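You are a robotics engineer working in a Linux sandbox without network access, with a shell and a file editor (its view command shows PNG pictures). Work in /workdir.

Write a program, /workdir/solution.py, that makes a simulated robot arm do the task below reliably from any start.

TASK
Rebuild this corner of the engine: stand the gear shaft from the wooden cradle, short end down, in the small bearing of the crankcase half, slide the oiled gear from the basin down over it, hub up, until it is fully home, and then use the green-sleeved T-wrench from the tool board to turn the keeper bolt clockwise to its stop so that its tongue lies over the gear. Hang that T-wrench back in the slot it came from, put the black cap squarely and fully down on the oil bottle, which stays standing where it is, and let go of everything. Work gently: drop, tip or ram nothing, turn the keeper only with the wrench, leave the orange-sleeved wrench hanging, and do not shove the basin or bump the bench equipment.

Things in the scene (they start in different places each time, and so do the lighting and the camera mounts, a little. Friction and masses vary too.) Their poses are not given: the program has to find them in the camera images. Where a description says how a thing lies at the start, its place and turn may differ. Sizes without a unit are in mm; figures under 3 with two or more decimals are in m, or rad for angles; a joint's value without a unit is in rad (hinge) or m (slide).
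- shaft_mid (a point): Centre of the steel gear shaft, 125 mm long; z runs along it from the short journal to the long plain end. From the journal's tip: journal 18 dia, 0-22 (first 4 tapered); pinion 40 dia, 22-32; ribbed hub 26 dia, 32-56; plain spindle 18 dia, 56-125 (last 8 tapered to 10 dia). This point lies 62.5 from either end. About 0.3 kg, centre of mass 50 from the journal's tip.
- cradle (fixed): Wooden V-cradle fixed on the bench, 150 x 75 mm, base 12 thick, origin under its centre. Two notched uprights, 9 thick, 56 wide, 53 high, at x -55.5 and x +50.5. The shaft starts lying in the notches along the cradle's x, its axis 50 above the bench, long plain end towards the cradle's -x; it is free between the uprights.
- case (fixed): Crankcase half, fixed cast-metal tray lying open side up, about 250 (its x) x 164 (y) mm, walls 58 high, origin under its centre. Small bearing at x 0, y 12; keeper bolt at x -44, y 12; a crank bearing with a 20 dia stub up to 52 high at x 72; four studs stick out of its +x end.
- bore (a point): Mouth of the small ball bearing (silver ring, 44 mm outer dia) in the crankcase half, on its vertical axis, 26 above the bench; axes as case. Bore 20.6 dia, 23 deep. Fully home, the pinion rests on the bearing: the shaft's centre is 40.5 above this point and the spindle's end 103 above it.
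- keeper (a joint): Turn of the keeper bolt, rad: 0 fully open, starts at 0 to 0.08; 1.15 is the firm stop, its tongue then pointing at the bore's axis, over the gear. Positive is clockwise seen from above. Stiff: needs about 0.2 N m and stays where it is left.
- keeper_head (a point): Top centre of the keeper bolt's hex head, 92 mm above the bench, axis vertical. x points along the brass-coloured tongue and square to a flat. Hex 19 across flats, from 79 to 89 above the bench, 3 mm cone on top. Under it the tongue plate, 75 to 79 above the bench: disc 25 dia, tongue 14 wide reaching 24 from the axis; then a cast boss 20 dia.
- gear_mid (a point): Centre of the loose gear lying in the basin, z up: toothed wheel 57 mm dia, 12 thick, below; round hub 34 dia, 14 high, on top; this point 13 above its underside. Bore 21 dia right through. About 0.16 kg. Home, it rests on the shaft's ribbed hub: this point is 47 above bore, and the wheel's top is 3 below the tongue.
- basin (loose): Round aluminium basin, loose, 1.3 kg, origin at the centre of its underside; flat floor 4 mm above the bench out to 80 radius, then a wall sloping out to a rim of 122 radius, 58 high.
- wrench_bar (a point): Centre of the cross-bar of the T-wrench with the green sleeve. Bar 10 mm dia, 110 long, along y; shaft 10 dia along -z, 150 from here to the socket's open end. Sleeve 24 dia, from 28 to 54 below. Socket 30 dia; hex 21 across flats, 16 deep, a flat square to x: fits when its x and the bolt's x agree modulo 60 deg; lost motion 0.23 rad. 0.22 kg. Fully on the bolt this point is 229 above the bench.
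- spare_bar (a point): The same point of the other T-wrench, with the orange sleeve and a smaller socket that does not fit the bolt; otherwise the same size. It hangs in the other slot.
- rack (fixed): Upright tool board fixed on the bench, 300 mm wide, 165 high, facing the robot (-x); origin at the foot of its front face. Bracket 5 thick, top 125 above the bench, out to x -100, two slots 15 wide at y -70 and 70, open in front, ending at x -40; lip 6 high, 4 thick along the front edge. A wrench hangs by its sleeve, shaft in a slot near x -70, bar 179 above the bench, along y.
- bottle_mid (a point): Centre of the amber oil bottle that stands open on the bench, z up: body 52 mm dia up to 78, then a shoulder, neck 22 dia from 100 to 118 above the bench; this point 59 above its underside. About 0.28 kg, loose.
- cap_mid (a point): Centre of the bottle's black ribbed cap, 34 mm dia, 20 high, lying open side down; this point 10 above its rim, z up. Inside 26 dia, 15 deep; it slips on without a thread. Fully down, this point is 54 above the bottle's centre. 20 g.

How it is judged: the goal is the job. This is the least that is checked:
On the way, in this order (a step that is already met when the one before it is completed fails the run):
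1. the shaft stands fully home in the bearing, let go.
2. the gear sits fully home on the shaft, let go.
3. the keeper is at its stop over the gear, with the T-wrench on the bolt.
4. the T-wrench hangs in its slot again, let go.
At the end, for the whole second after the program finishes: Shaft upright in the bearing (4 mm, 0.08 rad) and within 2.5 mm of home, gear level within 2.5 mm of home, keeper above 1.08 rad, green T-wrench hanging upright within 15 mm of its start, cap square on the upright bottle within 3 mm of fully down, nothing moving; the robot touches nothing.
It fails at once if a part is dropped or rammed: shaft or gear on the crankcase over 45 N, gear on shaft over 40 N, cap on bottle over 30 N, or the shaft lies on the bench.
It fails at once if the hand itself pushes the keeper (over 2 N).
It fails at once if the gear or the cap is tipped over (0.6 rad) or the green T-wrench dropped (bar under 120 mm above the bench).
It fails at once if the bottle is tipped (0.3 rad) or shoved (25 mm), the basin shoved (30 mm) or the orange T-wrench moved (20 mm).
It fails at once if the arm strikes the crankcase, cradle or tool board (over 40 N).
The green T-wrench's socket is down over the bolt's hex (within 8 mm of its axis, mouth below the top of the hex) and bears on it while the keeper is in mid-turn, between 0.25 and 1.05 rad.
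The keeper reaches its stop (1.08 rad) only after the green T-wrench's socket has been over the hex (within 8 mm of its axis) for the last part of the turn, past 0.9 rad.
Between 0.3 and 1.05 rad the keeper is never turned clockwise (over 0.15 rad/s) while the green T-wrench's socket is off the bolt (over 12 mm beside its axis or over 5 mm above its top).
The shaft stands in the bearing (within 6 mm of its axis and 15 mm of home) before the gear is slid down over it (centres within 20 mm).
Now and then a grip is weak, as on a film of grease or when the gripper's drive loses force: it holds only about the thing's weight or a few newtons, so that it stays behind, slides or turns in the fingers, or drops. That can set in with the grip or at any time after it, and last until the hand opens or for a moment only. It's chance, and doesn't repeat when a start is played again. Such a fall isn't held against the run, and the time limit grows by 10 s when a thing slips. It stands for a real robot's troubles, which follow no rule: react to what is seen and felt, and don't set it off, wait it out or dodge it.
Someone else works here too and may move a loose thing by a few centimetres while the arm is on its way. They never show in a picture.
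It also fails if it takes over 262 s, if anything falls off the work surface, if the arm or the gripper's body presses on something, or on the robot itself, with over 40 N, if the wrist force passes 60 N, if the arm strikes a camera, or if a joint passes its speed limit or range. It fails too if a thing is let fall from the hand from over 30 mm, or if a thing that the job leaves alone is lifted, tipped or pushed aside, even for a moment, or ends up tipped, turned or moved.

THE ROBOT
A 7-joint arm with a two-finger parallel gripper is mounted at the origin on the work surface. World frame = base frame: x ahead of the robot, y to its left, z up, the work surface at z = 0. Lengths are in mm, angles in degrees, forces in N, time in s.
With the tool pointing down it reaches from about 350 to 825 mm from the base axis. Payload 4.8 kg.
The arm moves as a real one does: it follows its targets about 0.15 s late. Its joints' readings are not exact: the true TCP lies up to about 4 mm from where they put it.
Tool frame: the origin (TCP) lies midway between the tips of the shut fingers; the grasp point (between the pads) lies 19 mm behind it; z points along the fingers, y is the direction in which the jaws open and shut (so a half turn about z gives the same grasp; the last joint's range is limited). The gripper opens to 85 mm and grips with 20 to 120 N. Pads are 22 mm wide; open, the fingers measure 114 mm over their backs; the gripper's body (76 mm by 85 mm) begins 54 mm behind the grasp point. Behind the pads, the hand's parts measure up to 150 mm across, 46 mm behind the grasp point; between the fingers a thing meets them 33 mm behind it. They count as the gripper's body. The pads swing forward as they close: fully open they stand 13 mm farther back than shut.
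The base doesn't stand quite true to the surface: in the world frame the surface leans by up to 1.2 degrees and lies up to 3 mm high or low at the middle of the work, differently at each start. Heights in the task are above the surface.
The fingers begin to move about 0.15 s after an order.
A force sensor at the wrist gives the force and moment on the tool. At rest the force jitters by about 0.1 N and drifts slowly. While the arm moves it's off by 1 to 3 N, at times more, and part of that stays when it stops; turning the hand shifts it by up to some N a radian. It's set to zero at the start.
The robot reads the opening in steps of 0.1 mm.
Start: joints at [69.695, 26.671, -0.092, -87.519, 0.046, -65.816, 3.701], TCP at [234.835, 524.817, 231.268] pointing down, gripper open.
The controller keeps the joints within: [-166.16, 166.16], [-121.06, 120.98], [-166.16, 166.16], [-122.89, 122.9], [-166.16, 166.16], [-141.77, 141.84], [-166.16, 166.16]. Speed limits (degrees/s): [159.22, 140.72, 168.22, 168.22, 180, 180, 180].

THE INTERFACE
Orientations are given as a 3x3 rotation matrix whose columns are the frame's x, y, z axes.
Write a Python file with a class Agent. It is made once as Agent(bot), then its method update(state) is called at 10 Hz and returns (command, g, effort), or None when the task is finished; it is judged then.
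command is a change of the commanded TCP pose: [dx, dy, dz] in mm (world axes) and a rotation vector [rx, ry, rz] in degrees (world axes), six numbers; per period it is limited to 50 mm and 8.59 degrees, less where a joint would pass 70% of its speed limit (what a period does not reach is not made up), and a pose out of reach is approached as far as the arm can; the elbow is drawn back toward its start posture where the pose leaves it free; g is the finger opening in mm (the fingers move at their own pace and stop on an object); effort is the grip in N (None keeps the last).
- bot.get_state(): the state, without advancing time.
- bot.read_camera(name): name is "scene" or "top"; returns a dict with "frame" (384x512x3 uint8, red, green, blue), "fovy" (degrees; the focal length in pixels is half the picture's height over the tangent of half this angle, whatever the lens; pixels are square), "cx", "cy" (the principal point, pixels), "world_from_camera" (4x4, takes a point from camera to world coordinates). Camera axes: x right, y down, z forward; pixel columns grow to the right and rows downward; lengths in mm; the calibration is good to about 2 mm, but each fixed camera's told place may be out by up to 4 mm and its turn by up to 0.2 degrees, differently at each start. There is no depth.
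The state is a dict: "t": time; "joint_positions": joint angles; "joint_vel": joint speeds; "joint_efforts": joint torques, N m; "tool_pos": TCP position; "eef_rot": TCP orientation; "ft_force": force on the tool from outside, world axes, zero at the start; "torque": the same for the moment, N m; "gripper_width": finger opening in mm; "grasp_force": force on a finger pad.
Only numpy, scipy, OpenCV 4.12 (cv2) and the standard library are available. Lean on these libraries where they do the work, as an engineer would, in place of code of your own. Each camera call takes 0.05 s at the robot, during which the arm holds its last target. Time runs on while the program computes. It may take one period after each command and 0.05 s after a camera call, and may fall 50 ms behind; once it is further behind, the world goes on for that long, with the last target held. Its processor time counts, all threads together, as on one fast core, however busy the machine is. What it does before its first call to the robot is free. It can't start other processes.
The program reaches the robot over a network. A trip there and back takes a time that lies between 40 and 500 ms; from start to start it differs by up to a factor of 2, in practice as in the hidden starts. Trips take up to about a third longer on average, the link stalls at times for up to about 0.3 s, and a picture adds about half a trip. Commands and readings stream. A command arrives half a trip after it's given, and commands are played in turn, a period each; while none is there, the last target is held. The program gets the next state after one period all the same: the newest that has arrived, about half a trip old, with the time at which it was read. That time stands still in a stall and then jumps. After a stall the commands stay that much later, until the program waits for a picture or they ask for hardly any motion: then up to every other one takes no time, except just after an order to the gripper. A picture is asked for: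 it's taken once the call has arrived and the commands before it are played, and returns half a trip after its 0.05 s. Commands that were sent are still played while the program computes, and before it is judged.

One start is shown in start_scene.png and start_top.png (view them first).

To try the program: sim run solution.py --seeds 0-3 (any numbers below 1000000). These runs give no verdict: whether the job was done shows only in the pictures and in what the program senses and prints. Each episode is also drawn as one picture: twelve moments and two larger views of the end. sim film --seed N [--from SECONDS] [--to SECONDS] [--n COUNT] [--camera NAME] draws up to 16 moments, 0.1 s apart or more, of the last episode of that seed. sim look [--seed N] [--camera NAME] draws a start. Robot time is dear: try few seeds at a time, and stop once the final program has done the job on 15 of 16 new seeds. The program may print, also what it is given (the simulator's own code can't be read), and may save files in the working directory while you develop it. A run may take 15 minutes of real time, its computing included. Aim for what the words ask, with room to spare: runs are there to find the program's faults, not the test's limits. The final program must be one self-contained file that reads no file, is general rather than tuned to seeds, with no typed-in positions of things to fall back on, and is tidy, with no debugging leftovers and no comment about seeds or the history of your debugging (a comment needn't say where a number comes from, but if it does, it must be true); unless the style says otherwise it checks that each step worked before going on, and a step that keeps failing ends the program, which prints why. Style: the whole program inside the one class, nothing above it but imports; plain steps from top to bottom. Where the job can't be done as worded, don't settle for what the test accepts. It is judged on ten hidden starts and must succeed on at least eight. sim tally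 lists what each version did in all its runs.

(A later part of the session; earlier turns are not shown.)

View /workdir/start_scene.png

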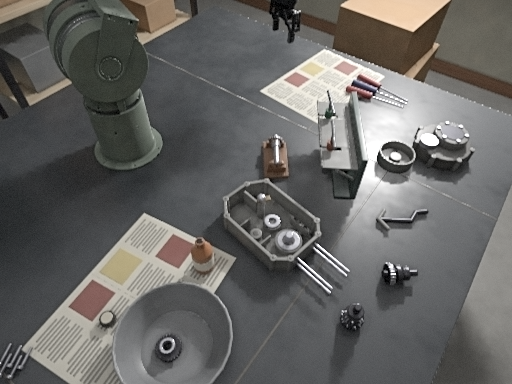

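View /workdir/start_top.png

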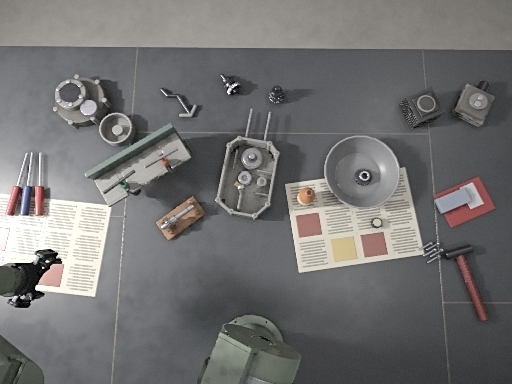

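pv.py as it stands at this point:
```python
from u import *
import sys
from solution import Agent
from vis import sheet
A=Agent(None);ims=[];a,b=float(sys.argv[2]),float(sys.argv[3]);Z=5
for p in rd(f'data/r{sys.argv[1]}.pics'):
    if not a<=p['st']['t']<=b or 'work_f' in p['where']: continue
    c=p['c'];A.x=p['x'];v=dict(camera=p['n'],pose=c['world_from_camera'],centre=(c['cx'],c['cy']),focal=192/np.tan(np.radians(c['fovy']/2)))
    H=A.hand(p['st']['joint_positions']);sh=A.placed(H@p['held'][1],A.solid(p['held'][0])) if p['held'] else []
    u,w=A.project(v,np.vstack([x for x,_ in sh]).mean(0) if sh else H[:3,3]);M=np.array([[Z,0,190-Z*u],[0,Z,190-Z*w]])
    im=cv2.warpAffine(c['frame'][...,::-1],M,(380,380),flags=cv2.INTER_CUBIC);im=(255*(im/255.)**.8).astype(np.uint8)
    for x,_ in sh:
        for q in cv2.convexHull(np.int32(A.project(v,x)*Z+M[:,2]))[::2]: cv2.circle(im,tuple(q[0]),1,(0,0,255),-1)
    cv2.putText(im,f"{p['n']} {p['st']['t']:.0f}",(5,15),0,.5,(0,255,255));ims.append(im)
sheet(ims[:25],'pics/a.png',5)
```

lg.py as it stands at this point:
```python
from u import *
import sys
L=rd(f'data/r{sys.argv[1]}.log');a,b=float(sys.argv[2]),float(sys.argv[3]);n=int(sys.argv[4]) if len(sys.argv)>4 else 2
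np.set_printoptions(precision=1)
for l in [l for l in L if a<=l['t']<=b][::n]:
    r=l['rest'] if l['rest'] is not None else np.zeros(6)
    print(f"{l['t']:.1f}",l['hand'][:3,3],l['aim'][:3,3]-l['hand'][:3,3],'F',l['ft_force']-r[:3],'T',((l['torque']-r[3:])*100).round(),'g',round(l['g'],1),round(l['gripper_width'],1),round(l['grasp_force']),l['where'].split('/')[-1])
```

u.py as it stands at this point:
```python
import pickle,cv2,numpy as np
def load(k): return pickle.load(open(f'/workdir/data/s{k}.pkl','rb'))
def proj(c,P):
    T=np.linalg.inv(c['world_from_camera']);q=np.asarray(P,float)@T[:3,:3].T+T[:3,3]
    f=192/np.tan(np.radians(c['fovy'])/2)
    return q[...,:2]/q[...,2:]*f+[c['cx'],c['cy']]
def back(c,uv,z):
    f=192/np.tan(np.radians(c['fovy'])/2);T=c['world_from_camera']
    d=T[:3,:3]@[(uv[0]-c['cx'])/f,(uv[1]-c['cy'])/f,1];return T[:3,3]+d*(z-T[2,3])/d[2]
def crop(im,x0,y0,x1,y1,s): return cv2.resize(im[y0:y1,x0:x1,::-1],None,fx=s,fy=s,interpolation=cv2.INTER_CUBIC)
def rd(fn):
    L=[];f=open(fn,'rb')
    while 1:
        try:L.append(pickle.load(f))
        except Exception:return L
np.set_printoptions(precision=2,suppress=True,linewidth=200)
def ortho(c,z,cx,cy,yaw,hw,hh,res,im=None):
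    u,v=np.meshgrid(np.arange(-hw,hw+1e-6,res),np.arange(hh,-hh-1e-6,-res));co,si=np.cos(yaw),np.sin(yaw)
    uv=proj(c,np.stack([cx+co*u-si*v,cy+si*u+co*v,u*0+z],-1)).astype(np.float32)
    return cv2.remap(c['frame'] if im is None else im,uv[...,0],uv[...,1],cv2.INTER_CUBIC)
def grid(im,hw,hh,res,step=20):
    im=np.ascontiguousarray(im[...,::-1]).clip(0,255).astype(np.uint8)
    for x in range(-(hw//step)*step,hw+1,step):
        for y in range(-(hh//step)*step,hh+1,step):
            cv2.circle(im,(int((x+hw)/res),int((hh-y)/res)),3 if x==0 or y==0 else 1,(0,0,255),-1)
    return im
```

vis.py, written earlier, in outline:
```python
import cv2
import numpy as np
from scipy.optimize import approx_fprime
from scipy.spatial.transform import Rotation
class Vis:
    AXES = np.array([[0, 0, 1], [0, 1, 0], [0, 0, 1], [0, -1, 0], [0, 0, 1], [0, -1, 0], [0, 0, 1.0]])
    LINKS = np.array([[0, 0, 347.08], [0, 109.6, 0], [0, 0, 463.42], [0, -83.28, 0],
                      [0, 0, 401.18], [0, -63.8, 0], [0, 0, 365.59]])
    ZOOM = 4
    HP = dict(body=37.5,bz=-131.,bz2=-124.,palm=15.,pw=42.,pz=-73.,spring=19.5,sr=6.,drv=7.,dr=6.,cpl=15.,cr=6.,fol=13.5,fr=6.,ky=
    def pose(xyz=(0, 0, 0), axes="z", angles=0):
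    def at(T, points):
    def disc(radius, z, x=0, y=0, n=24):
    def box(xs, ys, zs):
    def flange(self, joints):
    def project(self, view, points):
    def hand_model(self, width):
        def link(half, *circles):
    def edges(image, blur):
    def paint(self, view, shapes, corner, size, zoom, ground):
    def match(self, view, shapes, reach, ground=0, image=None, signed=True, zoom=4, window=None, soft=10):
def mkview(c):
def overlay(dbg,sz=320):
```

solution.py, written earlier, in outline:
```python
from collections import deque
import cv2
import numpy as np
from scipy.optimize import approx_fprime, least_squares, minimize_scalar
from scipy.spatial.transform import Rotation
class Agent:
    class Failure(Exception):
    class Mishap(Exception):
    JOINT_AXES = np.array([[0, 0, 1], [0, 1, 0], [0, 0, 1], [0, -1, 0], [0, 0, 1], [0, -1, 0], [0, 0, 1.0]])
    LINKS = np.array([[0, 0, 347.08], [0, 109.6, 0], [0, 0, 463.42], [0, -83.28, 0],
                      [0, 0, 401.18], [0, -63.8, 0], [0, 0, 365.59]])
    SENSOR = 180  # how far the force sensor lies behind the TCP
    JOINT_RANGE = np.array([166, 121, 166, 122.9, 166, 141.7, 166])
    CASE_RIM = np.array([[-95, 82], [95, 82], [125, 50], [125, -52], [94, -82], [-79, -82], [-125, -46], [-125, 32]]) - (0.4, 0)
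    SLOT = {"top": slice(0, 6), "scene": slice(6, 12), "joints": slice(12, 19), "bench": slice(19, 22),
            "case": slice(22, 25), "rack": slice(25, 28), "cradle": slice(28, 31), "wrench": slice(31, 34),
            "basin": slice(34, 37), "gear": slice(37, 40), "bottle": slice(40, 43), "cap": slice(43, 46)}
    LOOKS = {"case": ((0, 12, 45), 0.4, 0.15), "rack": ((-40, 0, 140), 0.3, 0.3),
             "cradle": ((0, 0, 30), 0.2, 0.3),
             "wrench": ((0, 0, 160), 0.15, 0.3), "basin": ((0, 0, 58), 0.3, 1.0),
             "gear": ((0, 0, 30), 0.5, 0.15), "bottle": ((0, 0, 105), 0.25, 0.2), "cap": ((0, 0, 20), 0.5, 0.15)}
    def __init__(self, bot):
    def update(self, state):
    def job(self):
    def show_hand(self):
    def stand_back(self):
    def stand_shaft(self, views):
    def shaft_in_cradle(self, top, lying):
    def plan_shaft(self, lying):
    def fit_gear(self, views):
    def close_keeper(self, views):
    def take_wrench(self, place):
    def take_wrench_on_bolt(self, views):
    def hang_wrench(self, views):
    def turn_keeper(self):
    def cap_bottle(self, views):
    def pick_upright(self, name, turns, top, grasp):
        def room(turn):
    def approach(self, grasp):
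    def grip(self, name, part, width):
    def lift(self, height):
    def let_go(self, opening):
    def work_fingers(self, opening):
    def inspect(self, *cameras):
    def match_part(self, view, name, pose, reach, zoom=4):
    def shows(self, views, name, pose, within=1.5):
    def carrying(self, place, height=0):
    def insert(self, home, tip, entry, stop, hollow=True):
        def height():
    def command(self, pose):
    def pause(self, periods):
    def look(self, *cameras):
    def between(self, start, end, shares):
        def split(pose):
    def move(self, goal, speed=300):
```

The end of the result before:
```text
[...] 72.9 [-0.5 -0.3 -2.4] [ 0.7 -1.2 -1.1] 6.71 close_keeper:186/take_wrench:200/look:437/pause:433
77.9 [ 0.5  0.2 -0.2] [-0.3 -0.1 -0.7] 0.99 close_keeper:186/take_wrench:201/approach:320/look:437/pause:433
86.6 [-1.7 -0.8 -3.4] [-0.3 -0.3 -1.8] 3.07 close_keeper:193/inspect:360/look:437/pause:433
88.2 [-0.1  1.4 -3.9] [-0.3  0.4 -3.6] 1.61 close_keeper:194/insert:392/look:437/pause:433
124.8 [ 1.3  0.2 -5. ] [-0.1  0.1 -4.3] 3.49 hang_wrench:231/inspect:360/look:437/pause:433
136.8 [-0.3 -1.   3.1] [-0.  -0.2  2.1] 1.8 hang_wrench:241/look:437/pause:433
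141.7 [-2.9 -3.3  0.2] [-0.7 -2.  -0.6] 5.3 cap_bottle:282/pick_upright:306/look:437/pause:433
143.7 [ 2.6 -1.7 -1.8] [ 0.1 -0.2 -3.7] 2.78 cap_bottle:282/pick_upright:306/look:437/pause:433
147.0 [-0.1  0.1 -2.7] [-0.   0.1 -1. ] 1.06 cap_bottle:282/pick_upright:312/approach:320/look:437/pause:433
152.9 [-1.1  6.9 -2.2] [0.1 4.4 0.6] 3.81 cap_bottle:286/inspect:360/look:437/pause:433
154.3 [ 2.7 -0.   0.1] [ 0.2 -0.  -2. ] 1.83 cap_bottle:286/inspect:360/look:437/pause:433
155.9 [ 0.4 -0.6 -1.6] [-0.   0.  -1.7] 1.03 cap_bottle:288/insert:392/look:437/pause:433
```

```bash
cd /workdir && python3 pv.py 29365 5 60; python3 lg.py 29365 11 18 2; python3 - <<'E'
from u import *
for t in (29365,29037,28429,26048):
  for p in rd(f'data/r{t}.pics'):
    if p['held'] and p['held'][0]=='shaft': print(t,p['held'][1].round(2)[:3].ravel());break
E
```

View /workdir/pics/a.png

```text
11.0 [490.9 330.2  39. ] [ 0.1  0.9 -1.3] F [ 0.6 -0.   0.3] T [-2. -0. -0.] g 32 31.9 0 pause:433
11.2 [490.8 331.   37.9] [ 0. -0. -0.] F [ 0.  0. -0.] T [ 1. -0. -1.] g 23 31.9 0 pause:433
11.7 [490.9 330.9  37.9] [-0.  0. -0.] F [-0.   0.1  0.1] T [ 1. -1. -2.] g 23 31.9 0 pause:433
11.9 [490.9 331.   37.9] [-0.1 -0.6  0.8] F [ 0.2  0.1 -0. ] T [ 0. -1. -2.] g 0 23.2 0 move:466
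12.1 [490.9 330.9  37.9] [-0.1 -0.6  0.8] F [0.  0.2 0. ] T [ 1. -1. -1.] g 0 22.9 0 pause:433
12.3 [490.8 330.9  37.9] [-0.1 -0.6  2.4] F [-4.6 -3.7  7.1] T [15. 44. 66.] g 0 17.1 22 move:466
12.8 [490.8 330.9  37.9] [-0.2 -0.5 10.5] F [-4.6 -3.7  6.9] T [14. 45. 66.] g 0 17.1 22 move:466
13.0 [491.1 330.7  38.3] [-0.5 -0.3 15.3] F [-2.9 -1.4 -1.9] T [-50.  40.  38.] g 0 17.1 21 move:466
13.2 [490.2 332.4  45.9] [ 0.4 -1.9  7.7] F [ 0.1  0.5 -2.5] T [-34.  -1.  -0.] g 0 17.1 20 pause:433
13.4 [492.6 330.5  55.2] [-2.  -0.1 -1.5] F [ 0.1 -0.3 -2.4] T [-33.  -4.  -3.] g 0 17.1 20 pause:433
13.6 [492.3 330.5  55.8] [-1.7 -0.  -2.2] F [ 0.1  0.1 -2.8] T [-35.  -2.  -1.] g 0 17.1 20 pause:433
13.8 [491.9 330.4  55.4] [-1.5 -1.3  0.1] F [ 0.2  0.  -2.8] T [-35.  -2.  -1.] g 0 17.1 20 move:466
14.0 [491.  330.4  54. ] [ -2.1 -10.4  13.4] F [ 0.3  0.3 -2.7] T [-36.  -2.  -1.] g 0 17.1 20 move:466
14.2 [489.  330.6  54.2] [ -2.4 -24.2  31.2] F [ 0.3  0.8 -2.8] T [-35.  -2.  -2.] g 0 17.1 20 move:466
14.4 [489.8 325.1  63.9] [ -5.5 -32.3  39.5] F [ 0.8  0.6 -2.8] T [-33.  -4.  -3.] g 0 17.1 20 move:466
14.6 [488.7 307.2  86.4] [ -5.9 -23.5  29. ] F [ 0.  -0.8 -2.9] T [-35.  -1.  -1.] g 0 17.1 20 move:466
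14.8 [486.7 293.  104.6] [ -4.2 -10.6  14.9] F [ 0.6  0.1 -2.3] T [-34.  -1.  -2.] g 0 17.1 20 move:466
15.0 [484.4 284.1 114.7] [-2.  -1.7 19.3] F [-0.1 -0.5 -2. ] T [-36.  -1.  -1.] g 0 17.1 20 move:466
15.2 [482.2 282.3 118.4] [ 0.   0.3 33.1] F [ 0.   0.3 -2.6] T [-37.  -2.  -2.] g 0 17.1 20 move:466
15.4 [478.7 280.  129.3] [ 3.5  2.7 30.7] F [ 0.   0.1 -2.9] T [-37.  -2.  -2.] g 0 17.1 20 move:466
15.6 [481.1 280.2 150.1] [ 1.1 -4.1  9.9] F [ 0.5  0.4 -2.6] T [-34.  -3.  -2.] g 0 17.1 20 move:466
15.8 [483.6 281.6 161. ] [ -1.4 -23.5  -1. ] F [ 0.1  0.7 -2.2] T [-30.  -2.  -2.] g 0 17.1 20 move:466
16.0 [480.2 275.5 157.3] [  2.2 -44.9   2.7] F [-0.1  0.5 -2.7] T [-34.  -3.  -1.] g 0 17.1 20 move:466
16.2 [479.6 258.4 156.7] [  2.8 -62.7   3.3] F [ 0.1  0.5 -2.7] T [-26.   0.  -1.] g 0 17.1 20 move:466
16.4 [482.8 231.6 159.3] [ -0.2 -76.1   0.7] F [ 0.6 -0.3 -2.8] T [-13.   4.  -1.] g 0 17.1 20 move:466
16.6 [486.9 199.6 162.3] [ -4.2 -87.3  -2.3] F [ 1.3  1.7 -2.6] T [ 5.  7. -1.] g 0 17.1 20 move:466
16.8 [487.5 158.4 165.2] [ -4.7 -90.5  -5.2] F [-0.4 -0.6 -3.6] T [ 4.  4. -7.] g 0 17.1 20 move:466
17.0 [488.9 116.7 167.3] [ -5.9 -92.1  -7.3] F [-0.7 -0.2 -2.2] T [46. 22. -1.] g 0 17.1 20 move:466
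17.2 [490.4  77.2 165.7] [ -7.4 -92.7  -5.7] F [ 0.1  0.  -2.8] T [68. 26.  0.] g 0 17.1 20 move:466
17.4 [489.6  31.7 163.9] [ -6.5 -82.1  -4. ] F [-0.5 -0.1 -1.8] T [85. 35. -4.] g 0 17.1 20 move:466
17.6 [489.9  -6.5 162.4] [ -6.7 -71.4  -2.4] F [-0.2 -0.7 -3.1] T [107.  34.  -0.] g 0 17.1 20 move:466
17.8 [490.  -43.5 160.8] [ -6.8 -52.5  -0.8] F [-0.3 -0.2 -2.2] T [123.  37.  -2.] g 0 17.1 20 move:466
29365 [  0.41  -0.    -0.91  77.07   0.     1.    -0.     0.     0.91   0.     0.41 -21.77]
29037 [  0.62  -0.    -0.79  66.65   0.     1.    -0.     0.     0.79   0.     0.62 -39.4 ]
28429 [  0.51  -0.    -0.86  72.98   0.     1.    -0.     0.     0.86   0.     0.51 -31.06]
26048 [  0.52  -0.    -0.86  71.59   0.     1.    -0.     0.     0.86   0.     0.52 -31.02]
```

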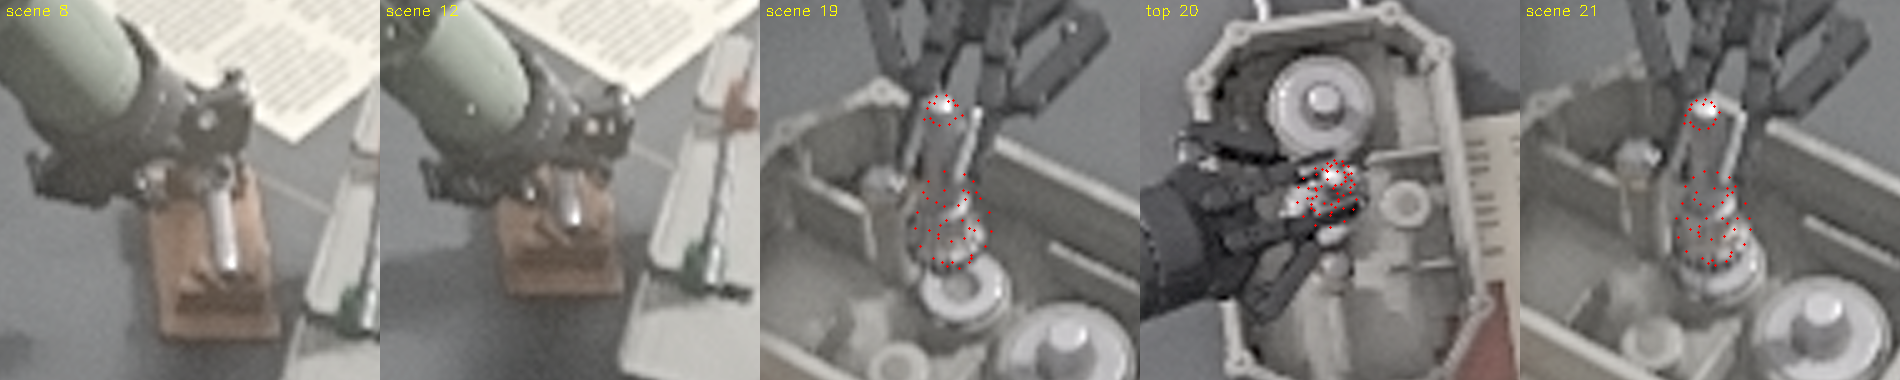

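```bash
cd /workdir && cat > mv.py <<'E'
from u import *
from solution import Agent
def mk(A,p):
    class B:
        def read_camera(_,n): return p['c']
        def get_state(_): return p['st']
    A.bot=B();A.x=p['x'].copy();return A.photograph(p['n'])
E
cat > t11.py <<'E'
from mv import *
import sys
from vis import sheet
A=Agent(None);ims=[]
for tag in sys.argv[1:]:
    P=rd(f'data/r{tag}.pics');L=rd(f'data/r{tag}.log')
    Q=[p for p in P if p['held'] and p['held'][0]=='shaft'];held=Q[0]['held'][1];A.x=Q[-1]['x']
    l=[l for l in L if 'stand_shaft' in l['where'] and 'insert' in l['where']][-1]
    S=l['hand']@held;home=A.frame('case')@A.pose((0,12,4))
    print(tag,'true-model in shaft frame',(np.linalg.inv(S)@home)[:3,3].round(1),'F',S[:3,:3].T@(l['ft_force']-l['rest'][:3]))
    for p in Q:
        v=mk(A,p);A.x=Q[-1]['x'];S=A.hand(v['joints'])@held
        for nm,lay,z in (('dot',[('grey',True,[(A.disc(6,125),1)])],125),('pin',[('grey',False,[(A.drum(19.5,22,32),-1)])],27),('all',[('grey',False,A.shaft_model())],50)):
            s,c=A.match(v,[(a,b,A.placed(S,sh)) for a,b,sh in lay],3.5)
            J=np.array([A.project(v,A.at(S,np.add((0,0,z),d)))-A.project(v,A.at(S,(0,0,z))) for d in ((1,0,0),(0,1,0))]).T
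            print('   ',p['n'],nm,np.linalg.solve(J,s).round(1),round(c,2))
        u,w=A.project(v,A.at(S,(0,0,60)));Z=7;M=np.array([[Z,0,190-Z*u],[0,Z,190-Z*w]])
        im=cv2.warpAffine(p['c']['frame'][...,::-1],M,(380,380),flags=cv2.INTER_CUBIC)
        for x in (A.disc(20,32),A.disc(5,125)):
            for q in np.int32(A.project(v,A.at(S,x))*Z+M[:,2])[::2]: cv2.circle(im,tuple(q),1,(0,0,255),-1)
        ims.append(im)
sheet(ims,'pics/a.png',3)
E
python3 t11.py 29365 29037 28429 26048
```

View /workdir/pics/a.png

```text
29365 true-model in shaft frame [-6.  -0.1 -3. ] F [ 0.26 -0.79 10.34]
    scene dot [ 0.7 -0.6] 0.86
    scene pin [-7.4  1.4] 0.33
    scene all [-6.9  1.6] 0.34
    top dot [ 4.5 -2.3] 0.8
    top pin [-7.3 -1.2] 0.36
    top all [-7.2 -0.5] 0.28
    scene dot [ 1.2 -0.9] 0.86
    scene pin [-8.9 -1.7] 0.34
    scene all [-8.2 -2.2] 0.37
29037 true-model in shaft frame [ 2.1 -2.5 -2. ] F [ 1.85 -9.44  2.92]
    scene dot [-1.1  2.3] 0.59
    scene pin [ 0.8 -0. ] 0.31
    scene all [ 2.1 -0.2] 0.4
    top dot [ 0.1 -0.8] 0.86
    top pin [-3.3 11.8] 0.31
    top all [-3.8 12.4] 0.26
    scene dot [-1.9  1.8] 0.68
    scene pin [6.  3.2] 0.26
    scene all [0.9 0.2] 0.4
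28429 true-model in shaft frame [ 0.1  1.  -1.5] F [ 1.72  4.39 14.72]
    scene dot [-2.2 -2.8] 0.86
    scene pin [-1.9 -0. ] 0.37
    scene all [-1.5 -0.3] 0.36
    top dot [ 1.1 -1.7] 0.8
    top pin [ 0.5 11.5] 0.35
    top all [ 0.5 11.3] 0.32
    scene dot [-1.3 -2.2] 0.82
    scene pin [-9.8 -7. ] 0.21
    scene all [-1.8 -3.1] 0.31
26048 true-model in shaft frame [ 0.6 -0.6 -0.4] F [ 1.75 -1.4   5.84]
    scene dot [-1.6  0.1] 0.91
    scene pin [-4.   0.2] 0.22
    scene all [0.  0.7] 0.36
    top dot [ 0.8 -0. ] 0.85
    top pin [3.4 8.3] 0.23
    top all [-0.4  1.6] 0.28
    scene dot [ 0.2 -0.5] 0.93
    scene pin [-8.5 -9.7] 0.21
    scene all [ 0.7 -0.2] 0.34
```

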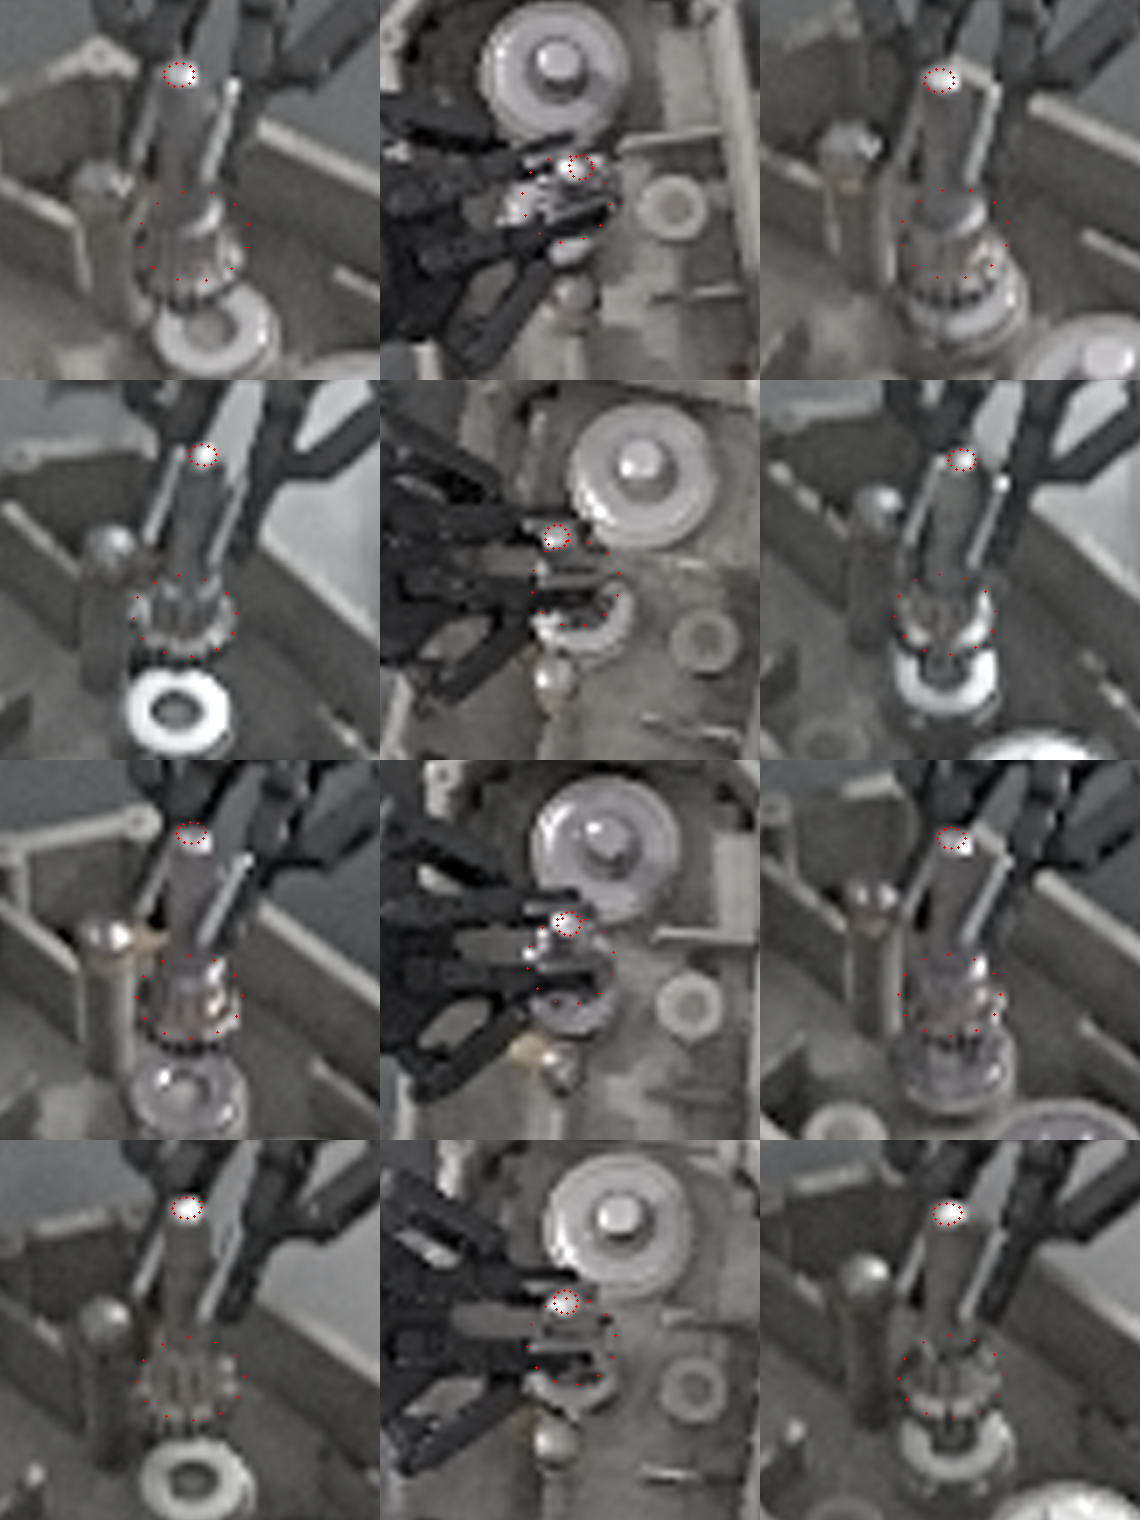

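```bash
cd /workdir && cat > t12.py <<'E'
from mv import *
import sys,time,itertools
A=Agent(None)
for tag in (29365,29037,28429,26048,31467,32301):
    P=rd(f'data/r{tag}.pics')
    G=[list(g) for k,g in itertools.groupby([p for p in P if 'inspect' in p['where']],key=lambda p:p['where'].split('/')[0]+str(p['st']['t']//1000))]
    for g in G:
        name,inside=g[0]['held']
        if name!='shaft': g=g[-1:]
        views=[mk(A,p) for p in g];A.x=[p for p in P if p['st']['t']>g[-1]['st']['t']][0]['x']
        def slipped(tilt,slide): return A.pose((0,0,13),'y',tilt)@A.pose((0,0,-13))@inside@A.pose((0,0,-slide))
        def fit(s): return sum(A.match_part(v,name,A.hand(v['joints'])@slipped(*s),0.5 if 1 else 1,zoom=2)[1] for v in views)/len(views)
        t=time.time()
        grid=list(itertools.product(range(-24,25,2) if name=='shaft' else [0],range(-20,21,2)))
        sc=np.array([fit(s) for s in grid]);b=grid[sc.argmax()]
        far=[i for i,s in enumerate(grid) if abs(s[0]-b[0])>4 or abs(s[1]-b[1])>5];j=far[sc[far].argmax()]
        print(tag,name,g[0]['where'][:10],'nominal %.2f'%fit((0,0)),'best',b,'%.2f'%sc.max(),'second',grid[j],'%.2f'%sc[j],'%.2fs'%(time.time()-t))
E
OMP_NUM_THREADS=1 python3 t12.py | sort -k2,3 -s
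cat > t13.py <<'E'
from mv import *
A=Agent(None)
def tongue(v,ang,mode):
    pose=A.frame('case')@A.pose((-44,12,0),'z',ang)
    sh=A.placed(pose,[(A.box((11,24),(-7,7),(75,79)),1)])
    if mode==0: lay=[('amber',True,sh)]
    if mode==1: lay=[('amber',True,sh),('grey',False,sh)]
    if mode==2: lay=[('brass',True,sh)]
    if mode==3: lay=[('brass',True,sh),('grey',True,sh)]
    return A.match(v,lay,0.25)[1]
for tag in (29365,29037,28429,26048,31467,32301):
    P=rd(f'data/r{tag}.pics')
    S=[P[1],P[0]]+[p for p in P if p['where'].startswith('close') and 'inspect' in p['where']]+[p for p in P if p['where'].startswith('hang') and 'work' not in p['where']]
    for p in S:
        v=mk(A,p);A.x=P[-1]['x'];o=[];f=p['c']['frame'].astype(np.float32);v['brass']=150*np.clip(f[...,0]-f[...,2],0,None)/(v['grey']+30)
        for mode in range(4):
            angs=np.arange(-16,82,2);sc=[tongue(v,a,mode) for a in angs];o.append('%3d %.2f'%(angs[np.argmax(sc)],max(sc)))
        print(tag,p['n'].ljust(5),p['where'][:12].ljust(12),' | '.join(o))
E
python3 t13.py
cat > t14.py <<'E'
from mv import *
A=Agent(None)
for tag in (29365,29037,28429,26048,31467,32301):
    L=rd(f'data/r{tag}.log');held=[p for p in rd(f'data/r{tag}.pics') if p['held']][0]['held'][1]
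    l=[l for l in L if 'stand_shaft' in l['where'] and 'lift' in l['where']][-1]
    lever=(A.at(l['hand']@held,(0,0,50))-A.at(l['hand'],(0,0,180)))/1000;M=np.cross(lever,(0,0,-2.94))
    print(tag,M,l['torque']-l['rest'][3:],(l['torque']-l['rest'][3:])@M/(M@M),l['ft_force']-l['rest'][:3])
E
python3 t14.py
```

```text
29365 cap cap_bottle nominal 0.63 best (0, 2) 0.65 second (0, -4) 0.46 0.04s
29037 cap cap_bottle nominal 0.66 best (0, -2) 0.67 second (0, 4) 0.58 0.06s
28429 cap cap_bottle nominal 0.54 best (0, 0) 0.54 second (0, -6) 0.50 0.04s
26048 cap cap_bottle nominal 0.63 best (0, -6) 0.69 second (0, 0) 0.63 0.04s
29365 gear fit_gear:1 nominal 0.57 best (0, 0) 0.57 second (0, -6) 0.52 0.05s
29037 gear fit_gear:1 nominal 0.61 best (0, 0) 0.61 second (0, -6) 0.50 0.07s
28429 gear fit_gear:1 nominal 0.61 best (0, 2) 0.61 second (0, -4) 0.56 0.07s
26048 gear fit_gear:1 nominal 0.64 best (0, -2) 0.64 second (0, 4) 0.34 0.05s
29365 shaft stand_shaf nominal 0.41 best (6, 6) 0.56 second (6, 0) 0.54 4.66s
29037 shaft stand_shaf nominal 0.46 best (-2, -4) 0.48 second (0, 2) 0.47 4.82s
28429 shaft stand_shaf nominal 0.49 best (0, 4) 0.52 second (6, 6) 0.46 4.93s
26048 shaft stand_shaf nominal 0.56 best (2, 4) 0.58 second (0, -2) 0.55 5.24s
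29365 wrench close_keep nominal 0.27 best (0, -2) 0.27 second (0, -8) 0.23 0.17s
29037 wrench close_keep nominal 0.12 best (0, -4) 0.18 second (0, -10) 0.16 0.19s
28429 wrench close_keep nominal 0.25 best (0, -4) 0.27 second (0, -10) 0.25 0.21s
26048 wrench close_keep nominal 0.26 best (0, -6) 0.29 second (0, 0) 0.26 0.17s
29365 wrench hang_wrenc nominal 0.17 best (0, -4) 0.18 second (0, -10) 0.17 0.13s
29037 wrench hang_wrenc nominal 0.36 best (0, -4) 0.39 second (0, -10) 0.36 0.16s
28429 wrench hang_wrenc nominal 0.23 best (0, -8) 0.25 second (0, -2) 0.24 0.14s
26048 wrench hang_wrenc nominal 0.22 best (0, -8) 0.24 second (0, -2) 0.23 0.13s
29365 scene               80 0.10 |  64 0.29 |  52 0.27 |  64 0.39
29365 top                 44 0.20 |  60 0.28 |  52 0.46 |  66 0.39
29365 scene close_keeper  52 0.11 |  66 0.28 |  52 0.33 |  68 0.38
29365 scene hang_wrench:  18 0.10 |   0 0.28 |  18 0.33 |  -2 0.46
29365 scene hang_wrench:  -8 0.10 |   8 0.24 |  12 0.31 |   2 0.43
29365 top   hang_wrench:  14 0.18 |  -6 0.25 |  14 0.40 |  -6 0.26
29037 scene               50 0.09 |  62 0.30 |  46 0.24 |  64 0.39
29037 top                 48 0.16 |  64 0.29 |  48 0.41 |  66 0.37
29037 scene close_keeper  54 0.09 |  64 0.17 |  50 0.30 |  62 0.36
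29037 scene hang_wrench:  -8 0.11 |  14 0.20 |  -2 0.30 |  18 0.27
29037 scene hang_wrench: -10 0.10 |   6 0.23 | -10 0.30 |   4 0.34
29037 top   hang_wrench: -12 0.16 |  -2 0.25 | -12 0.41 |  -4 0.34
28429 scene               80 0.13 |  66 0.27 |  52 0.29 |  62 0.36
28429 top                 44 0.19 |  68 0.31 |  50 0.36 |  68 0.39
28429 scene close_keeper  56 0.16 |  72 0.22 |  54 0.37 |  72 0.36
28429 scene hang_wrench: -12 0.14 |   2 0.29 | -16 0.34 |  -2 0.43
28429 scene hang_wrench:  -8 0.13 |   4 0.27 | -16 0.32 |  -2 0.44
28429 top   hang_wrench:  16 0.17 |  -2 0.28 |  14 0.35 |  -6 0.29
26048 scene               54 0.11 |  66 0.27 |  54 0.27 |  68 0.38
26048 top                 54 0.15 |  66 0.30 |  54 0.39 |  66 0.34
26048 scene close_keeper  48 0.14 |  68 0.16 |  42 0.33 |  74 0.36
26048 scene hang_wrench: -14 0.13 |   4 0.31 | -14 0.31 |   2 0.37
26048 scene hang_wrench: -14 0.12 |   4 0.32 | -14 0.30 |   4 0.37
26048 top   hang_wrench: -16 0.18 |  -2 0.29 | -16 0.40 |  -2 0.39
31467 scene               54 0.11 |  66 0.22 |  52 0.31 |  66 0.38
31467 top                 72 0.14 |  58 0.26 |  72 0.39 |  70 0.31
32301 scene               54 0.12 |  68 0.31 |  54 0.31 |  68 0.36
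32301 top                 56 0.15 |  68 0.34 |  58 0.39 |  68 0.38
29365 [-0.37 -0.01 -0.  ] [-0.36 -0.01 -0.01] 0.9680921692329699 [ 0.39 -0.1  -2.65]
29037 [-0.34 -0.23 -0.  ] [-0.35 -0.24  0.02] 1.0491103489807798 [-0.13  0.14 -2.64]
28429 [-0.39  0.03  0.  ] [-0.49  0.03 -0.01] 1.264662416078647 [-0.01  0.2  -3.53]
26048 [-0.4 -0.1 -0. ] [-0.53 -0.12  0.  ] 1.30335676720756 [ 0.06  0.09 -3.88]
Traceback (most recent call last):
  File "/workdir/t14.py", line 5, in <module>
    l=[l for l in L if 'stand_shaft' in l['where'] and 'lift' in l['where']][-1]
      ~~~~~~~~~~~~~~~~~~~~~~~~~~~~~~~~~~~~~~~~~~~~~~~~~~~~~~~~~~~~~~~~~~~~~~^^^^
IndexError: list index out of range
```

```bash
cd /workdir && cat > t15.py <<'E'
from mv import *
from vis import sheet
A=Agent(None);ims=[]
for tag in (29365,29037,28429,26048):
    P=rd(f'data/r{tag}.pics')
    S=[p for p in P if p['held'] and p['held'][0]=='wrench' and 'work' not in p['where']][:3]+P[1:2]+[p for p in P if p['where'].startswith('hang')][-2:]
    for p in S:
        v=mk(A,p);A.x=P[-1]['x'];S=A.hand(v['joints'])@p['held'][1] if p['held'] else A.frame('wrench')
        u,w=A.project(v,A.at(S,(0,0,115)));Z=5;M=np.array([[Z,0,160-Z*u],[0,Z,160-Z*w]])
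        im=cv2.warpAffine(p['c']['frame'][...,::-1],M,(320,320),flags=cv2.INTER_CUBIC)
        for x in (A.disc(12,125),A.disc(12,151),A.disc(15,29),A.disc(15,56)):
            for q in np.int32(A.project(v,A.at(S,x))*Z+M[:,2])[::3]: cv2.circle(im,tuple(q),1,(0,0,255),-1)
        ims.append(im)
sheet(ims,'pics/a.png',6)
E
python3 t15.py
cat > t13.py <<'E'
from mv import *
A=Agent(None)
def tongue(v,f,lo,hi):
    angles=np.arange(-40,111);r=np.arange(lo,hi,.5)[:,None]
    pts=np.dstack(np.broadcast_arrays(-44+r*np.cos(np.radians(angles)),12+r*np.sin(np.radians(angles)),79))
    px=A.project(v,A.at(A.frame('case'),pts)).astype(np.float32)
    b=cv2.remap(f[...,0]-f[...,2],px,None,cv2.INTER_LINEAR).mean(0);b-=b.min()
    w=(b-b.max()/2).clip(0);return w@angles/w.sum(),b.max()
for tag in (29365,29037,28429,26048,31467,32301):
    P=rd(f'data/r{tag}.pics')
    S=[P[1],P[0]]+[p for p in P if p['where'].startswith('close') and 'inspect' in p['where']]+[p for p in P if p['where'].startswith('hang') and 'work' not in p['where']]
    for p in S:
        v=mk(A,p);A.x=P[-1]['x'];f=p['c']['frame'].astype(np.float32)
        print(tag,p['n'].ljust(5),p['where'][:12].ljust(12),*['%6.1f %3.0f |'%tongue(v,f,*r) for r in ((14,24),(17,24),(19,26))])
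E
python3 t13.py
```

View /workdir/pics/a.png

```text
29365 scene                60.5  22 |   61.9  22 |   63.2  19 |
29365 top                  66.3  26 |   66.3  26 |   66.6  23 |
29365 scene close_keeper   60.9  21 |   62.5  21 |   64.0  20 |
29365 scene hang_wrench:   -3.8  25 |   -3.8  24 |   -4.6  19 |
29365 scene hang_wrench:   -4.5  20 |   -4.9  18 |   -5.8  15 |
29365 top   hang_wrench:   -1.9  16 |   -2.2  16 |   -2.4  14 |
29037 scene                58.9  16 |   60.6  15 |   62.6  14 |
29037 top                  62.2  30 |   61.9  30 |   61.7  28 |
29037 scene close_keeper   60.5  14 |   62.6  15 |   65.4  14 |
29037 scene hang_wrench:   -1.5  11 |   -2.4  11 |   -3.8   9 |
29037 scene hang_wrench:   -0.6  14 |   -1.8  14 |   -3.3  11 |
29037 top   hang_wrench:   -2.2  23 |   -2.1  23 |   -2.1  20 |
28429 scene                63.0  22 |   64.7  22 |   66.6  20 |
28429 top                  69.3  26 |   69.3  26 |   69.5  24 |
28429 scene close_keeper   63.3  21 |   64.8  22 |   66.4  21 |
28429 scene hang_wrench:   -2.7  27 |   -3.4  25 |   -4.8  21 |
28429 scene hang_wrench:   -3.2  24 |   -3.7  22 |   -4.6  19 |
28429 top   hang_wrench:   -1.3  18 |   -1.1  18 |   -0.9  16 |
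26048 scene                62.4  19 |   64.1  19 |   65.9  17 |
26048 top                  64.9  28 |   64.6  28 |   64.5  26 |
26048 scene close_keeper   64.4  17 |   66.1  18 |   68.5  17 |
26048 scene hang_wrench:   -0.5  21 |   -1.4  20 |   -2.5  16 |
26048 scene hang_wrench:   -0.6  21 |   -1.4  19 |   -2.3  17 |
26048 top   hang_wrench:   -2.9  26 |   -3.0  26 |   -3.0  23 |
31467 scene                57.2  22 |   59.4  22 |   61.9  19 |
31467 top                  66.0  33 |   65.5  33 |   65.5  30 |
32301 scene                63.5  24 |   64.8  25 |   66.2  22 |
32301 top                  69.3  27 |   68.8  26 |   68.8  23 |
```

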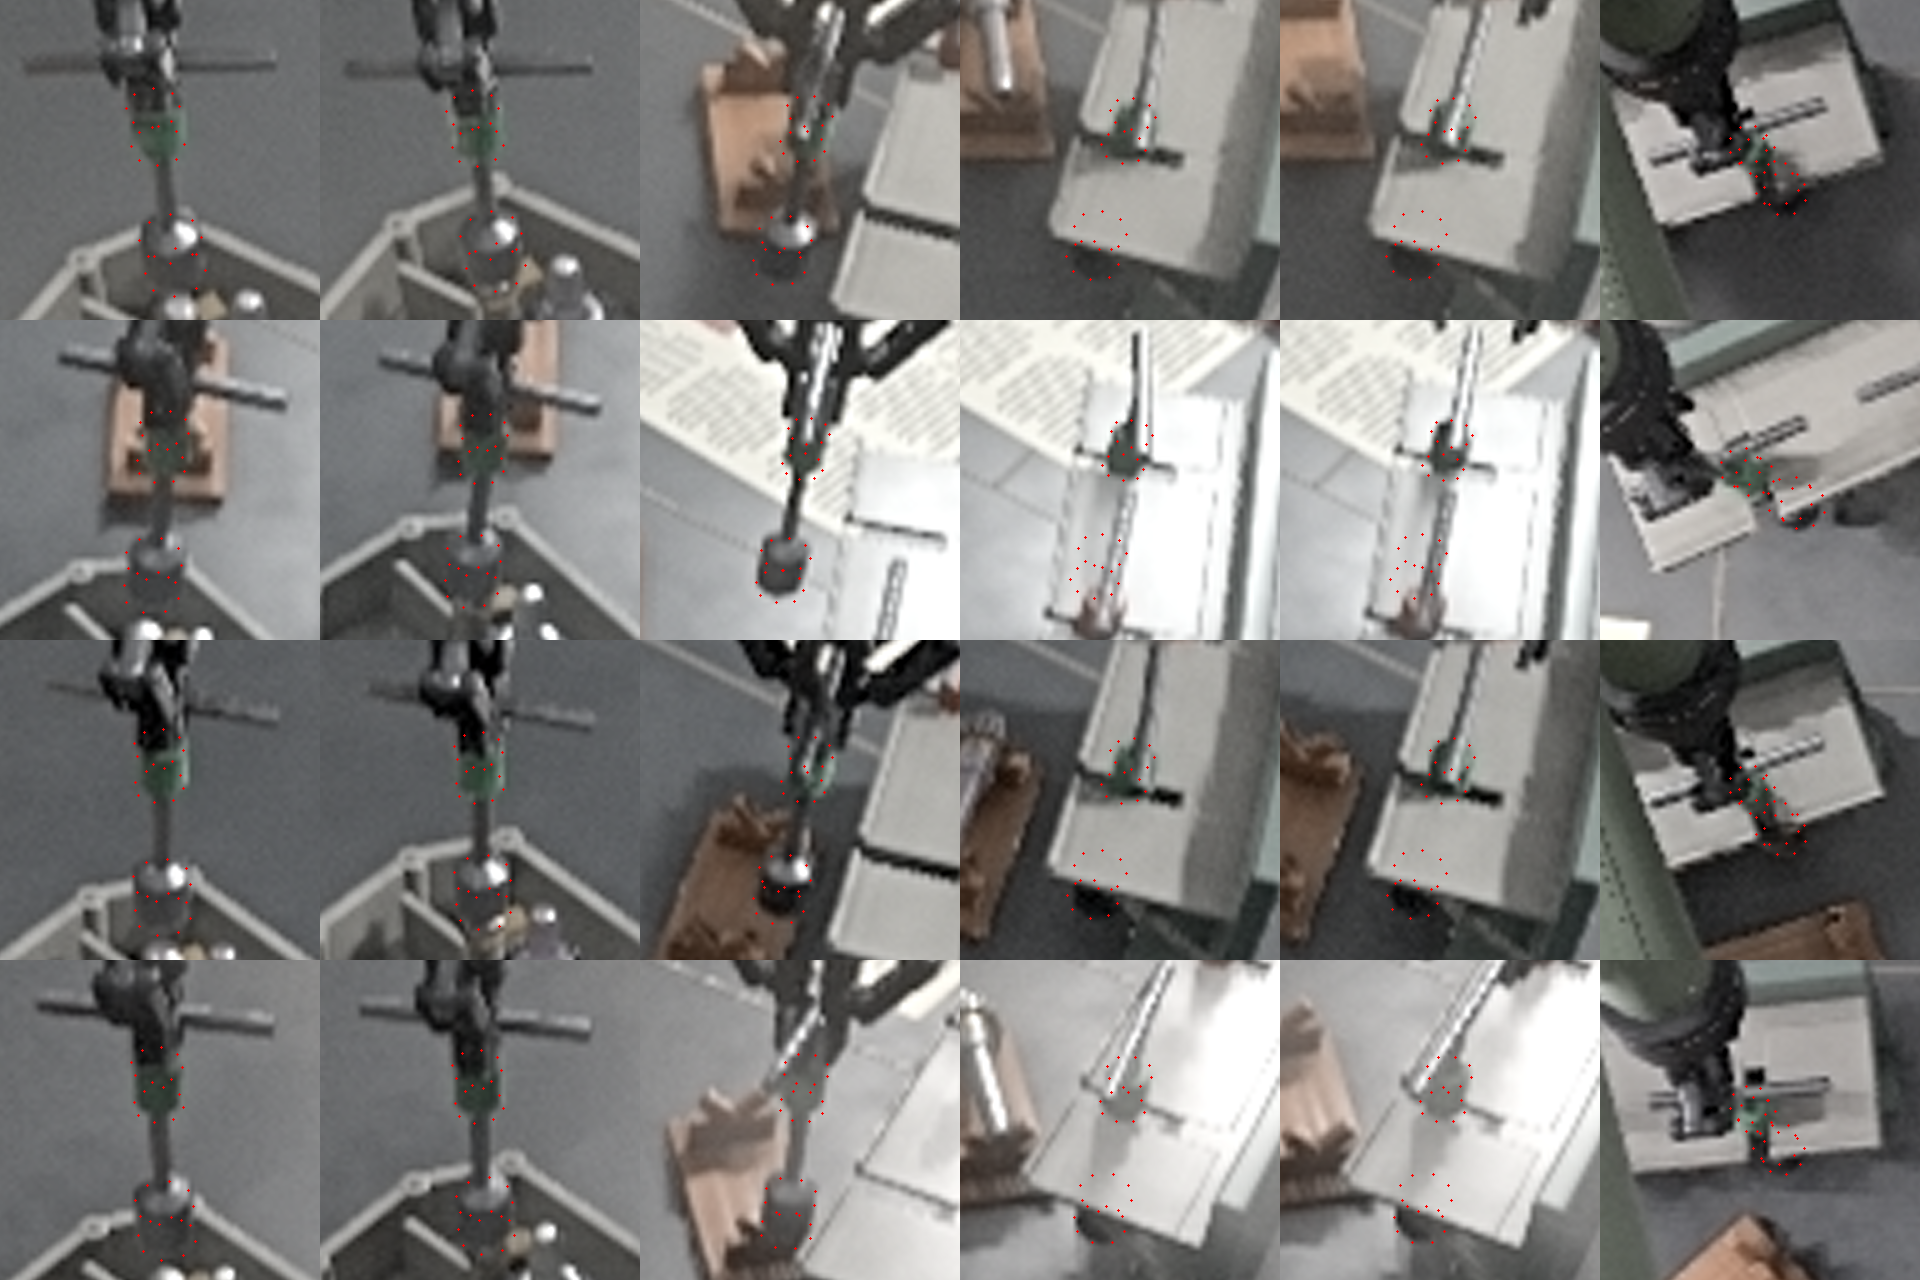

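```bash
cd /workdir && cat > t16.py <<'E'
from mv import *
A=Agent(None)
for tag in (29365,29037,28429,26048):
    P=rd(f'data/r{tag}.pics')
    S=[('true',p) for p in P[:2]]+[('gone',p) for p in P if p['where'].startswith('close') and 'inspect' in p['where']]+[('true',p) for p in [p for p in P if p['where'].startswith('hang')][-2:]]+[('true',P[-1])]
    for k,p in S:
        v=mk(A,p);A.x=P[-1]['x'];F=A.frame('wrench');o=[]
        g=A.model('wrench')
        for lay in (g,g[:1],g[1:]):
            s,c=A.match(v,[(a,b,A.placed(F,sh)) for a,b,sh in lay],4);o.append('%s %.2f'%(s.round(1),c))
        u,w=A.project(v,A.at(F,(0,0,138))).round().astype(int)
        print(tag,k,p['n'].ljust(5),*[x.ljust(20) for x in o],'green %.1f'%cv2.blur(v['green'],(5,5))[w-4:w+5,u-4:u+5].max())
    L=rd(f'data/r{tag}.log');print('pull',min(l['ft_force'][2]-l['rest'][2] for l in L if l['where'].startswith('hang')))
print('starts')
for k in range(16):
    d=load(k);print(type(d),d.keys() if hasattr(d,'keys') else len(d));break
E
python3 t16.py; cat t8.py
```

```text
29365 true top   [-0. -0.] 0.36       [0.2 0.4] 0.31       [-0.2 -0.2] 0.43     green 21.1
29365 true scene [ 1.3 -0.3] 0.32     [ 1.3 -0.7] 0.21     [ 1.3 -0.1] 0.44     green 10.9
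29365 gone scene [-4. -4.] 0.09       [-4. -4.] 0.00       [-4. -4.] 0.18       green 0.0
29365 true scene [ 0.2 -0.3] 0.28     [-0.1 -0.6] 0.12     [ 0.3 -0.2] 0.44     green 6.9
29365 true top   [0.2 1.2] 0.23       [-0.9 -1.1] 0.27     [0.2 1.5] 0.23       green 16.2
29365 true scene [ 0.2 -0.4] 0.27     [-0.1 -0.8] 0.11     [ 0.2 -0.3] 0.44     green 6.6
pull -22.436749632242357
29037 true top   [-0. -0.] 0.48       [-0.2 -0.4] 0.39     [0. 0.] 0.59         green 18.8
29037 true scene [ 0.2 -0.6] 0.42     [ 0.5 -1. ] 0.23     [ 0.1 -0.3] 0.63     green 10.8
29037 gone scene [-3.5 -4. ] 0.06     [-4.  2.] 0.01       [-3.5 -4. ] 0.11     green 0.7
29037 true scene [ 0.7 -1.8] 0.29     [ 0.9 -0.6] 0.13     [ 0.7 -2.1] 0.46     green 6.7
29037 true top   [-0.9  0.1] 0.26     [-1.4 -0.5] 0.38     [0.6 2.6] 0.29       green 21.6
29037 true scene [ 0.7 -1.7] 0.30     [ 1.  -1.1] 0.15     [ 0.7 -2.2] 0.46     green 7.1
pull -20.29381707879663
28429 true top   [ 0.  -0.1] 0.38     [-1.  -1.9] 0.32     [-0.1 -0.3] 0.47     green 22.1
28429 true scene [ 1.1 -0.6] 0.40     [ 1.1 -0.7] 0.32     [ 1.  -0.3] 0.47     green 16.8
28429 gone scene [-4.  -2.2] 0.09     [-2.8 -2.8] 0.01     [-4.  -2.2] 0.18     green 0.2
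28429 true scene [ 0.4 -0.7] 0.34     [ 0.7 -0.5] 0.26     [ 0.3 -0.9] 0.44     green 10.9
28429 true top   [-1.  -0.9] 0.20     [-0.8 -1.4] 0.24     [1.6 2.1] 0.25       green 15.7
28429 true scene [ 0.4 -0.9] 0.36     [ 0.5 -0.8] 0.26     [ 0.4 -1. ] 0.46     green 11.4
pull -27.666904063198995
26048 true top   [-0.1 -0. ] 0.43     [-0.6 -0.1] 0.34     [ 0.2 -0.1] 0.53     green 18.4
26048 true scene [ 0.3 -0.2] 0.26     [-0.6 -0.9] 0.04     [ 0.3 -0.2] 0.50     green 2.3
26048 gone scene [ 1.8 -4. ] 0.10     [-4. -4.] 0.00       [ 1.8 -4. ] 0.21     green 0.0
26048 true scene [ 0.  -0.9] 0.24     [ 0. -3.] 0.04       [ 0.2 -0.9] 0.46     green 2.2
26048 true top   [-0.6  1.4] 0.20     [-1.1  1.2] 0.30     [-0.1  1.7] 0.14     green 17.2
26048 true scene [ 0. -1.] 0.23       [ 0.1 -2.9] 0.02     [ 0.1 -1. ] 0.44     green 1.2
pull -28.697041054675577
starts
<class 'dict'> dict_keys(['st', 'top', 'scene'])
from u import *
import time
from solution import Agent
cv2.setNumThreads(1)
class Bot:
    def __init__(s,d): s.d=d
    def read_camera(s,n): return s.d[n][0]
    def get_state(s): return s.d['st']
R=pickle.load(open('data/rough.pkl','rb'))
from scipy.spatial.transform import Rotation as Ro
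for k in range(16):
    d=load(k);A=Agent(Bot(d));A.start_joints=d['st']['joint_positions'];t=time.process_time();A.survey();t1=time.process_time()
    ly=A.pose((63.5,0,50),'y',-90)
    try:g,az=A.plan_shaft(ly)
    except A.Failure as e: print(k,e);continue
    t2=time.process_time();q2=A.q;H=A.frame('cradle')@g;A.reachable(H);P=A.hand_points(32)
    print(k,round(t1-t,1),round(t2-t1,1),A.x[28:31].round(),round(A.x[30]-np.degrees(R['cradle'][k][2]),1),'wr',round(A.x[33]-A.x[27],1),Ro.from_matrix(g[:3,:3]).as_euler('XYZ',degrees=True)[:2],az,round(A.clearance([H],P,['rack','wrench'])),round(A.clearance([H],P,['cradle'])),A.q.round(),q2.round())
```

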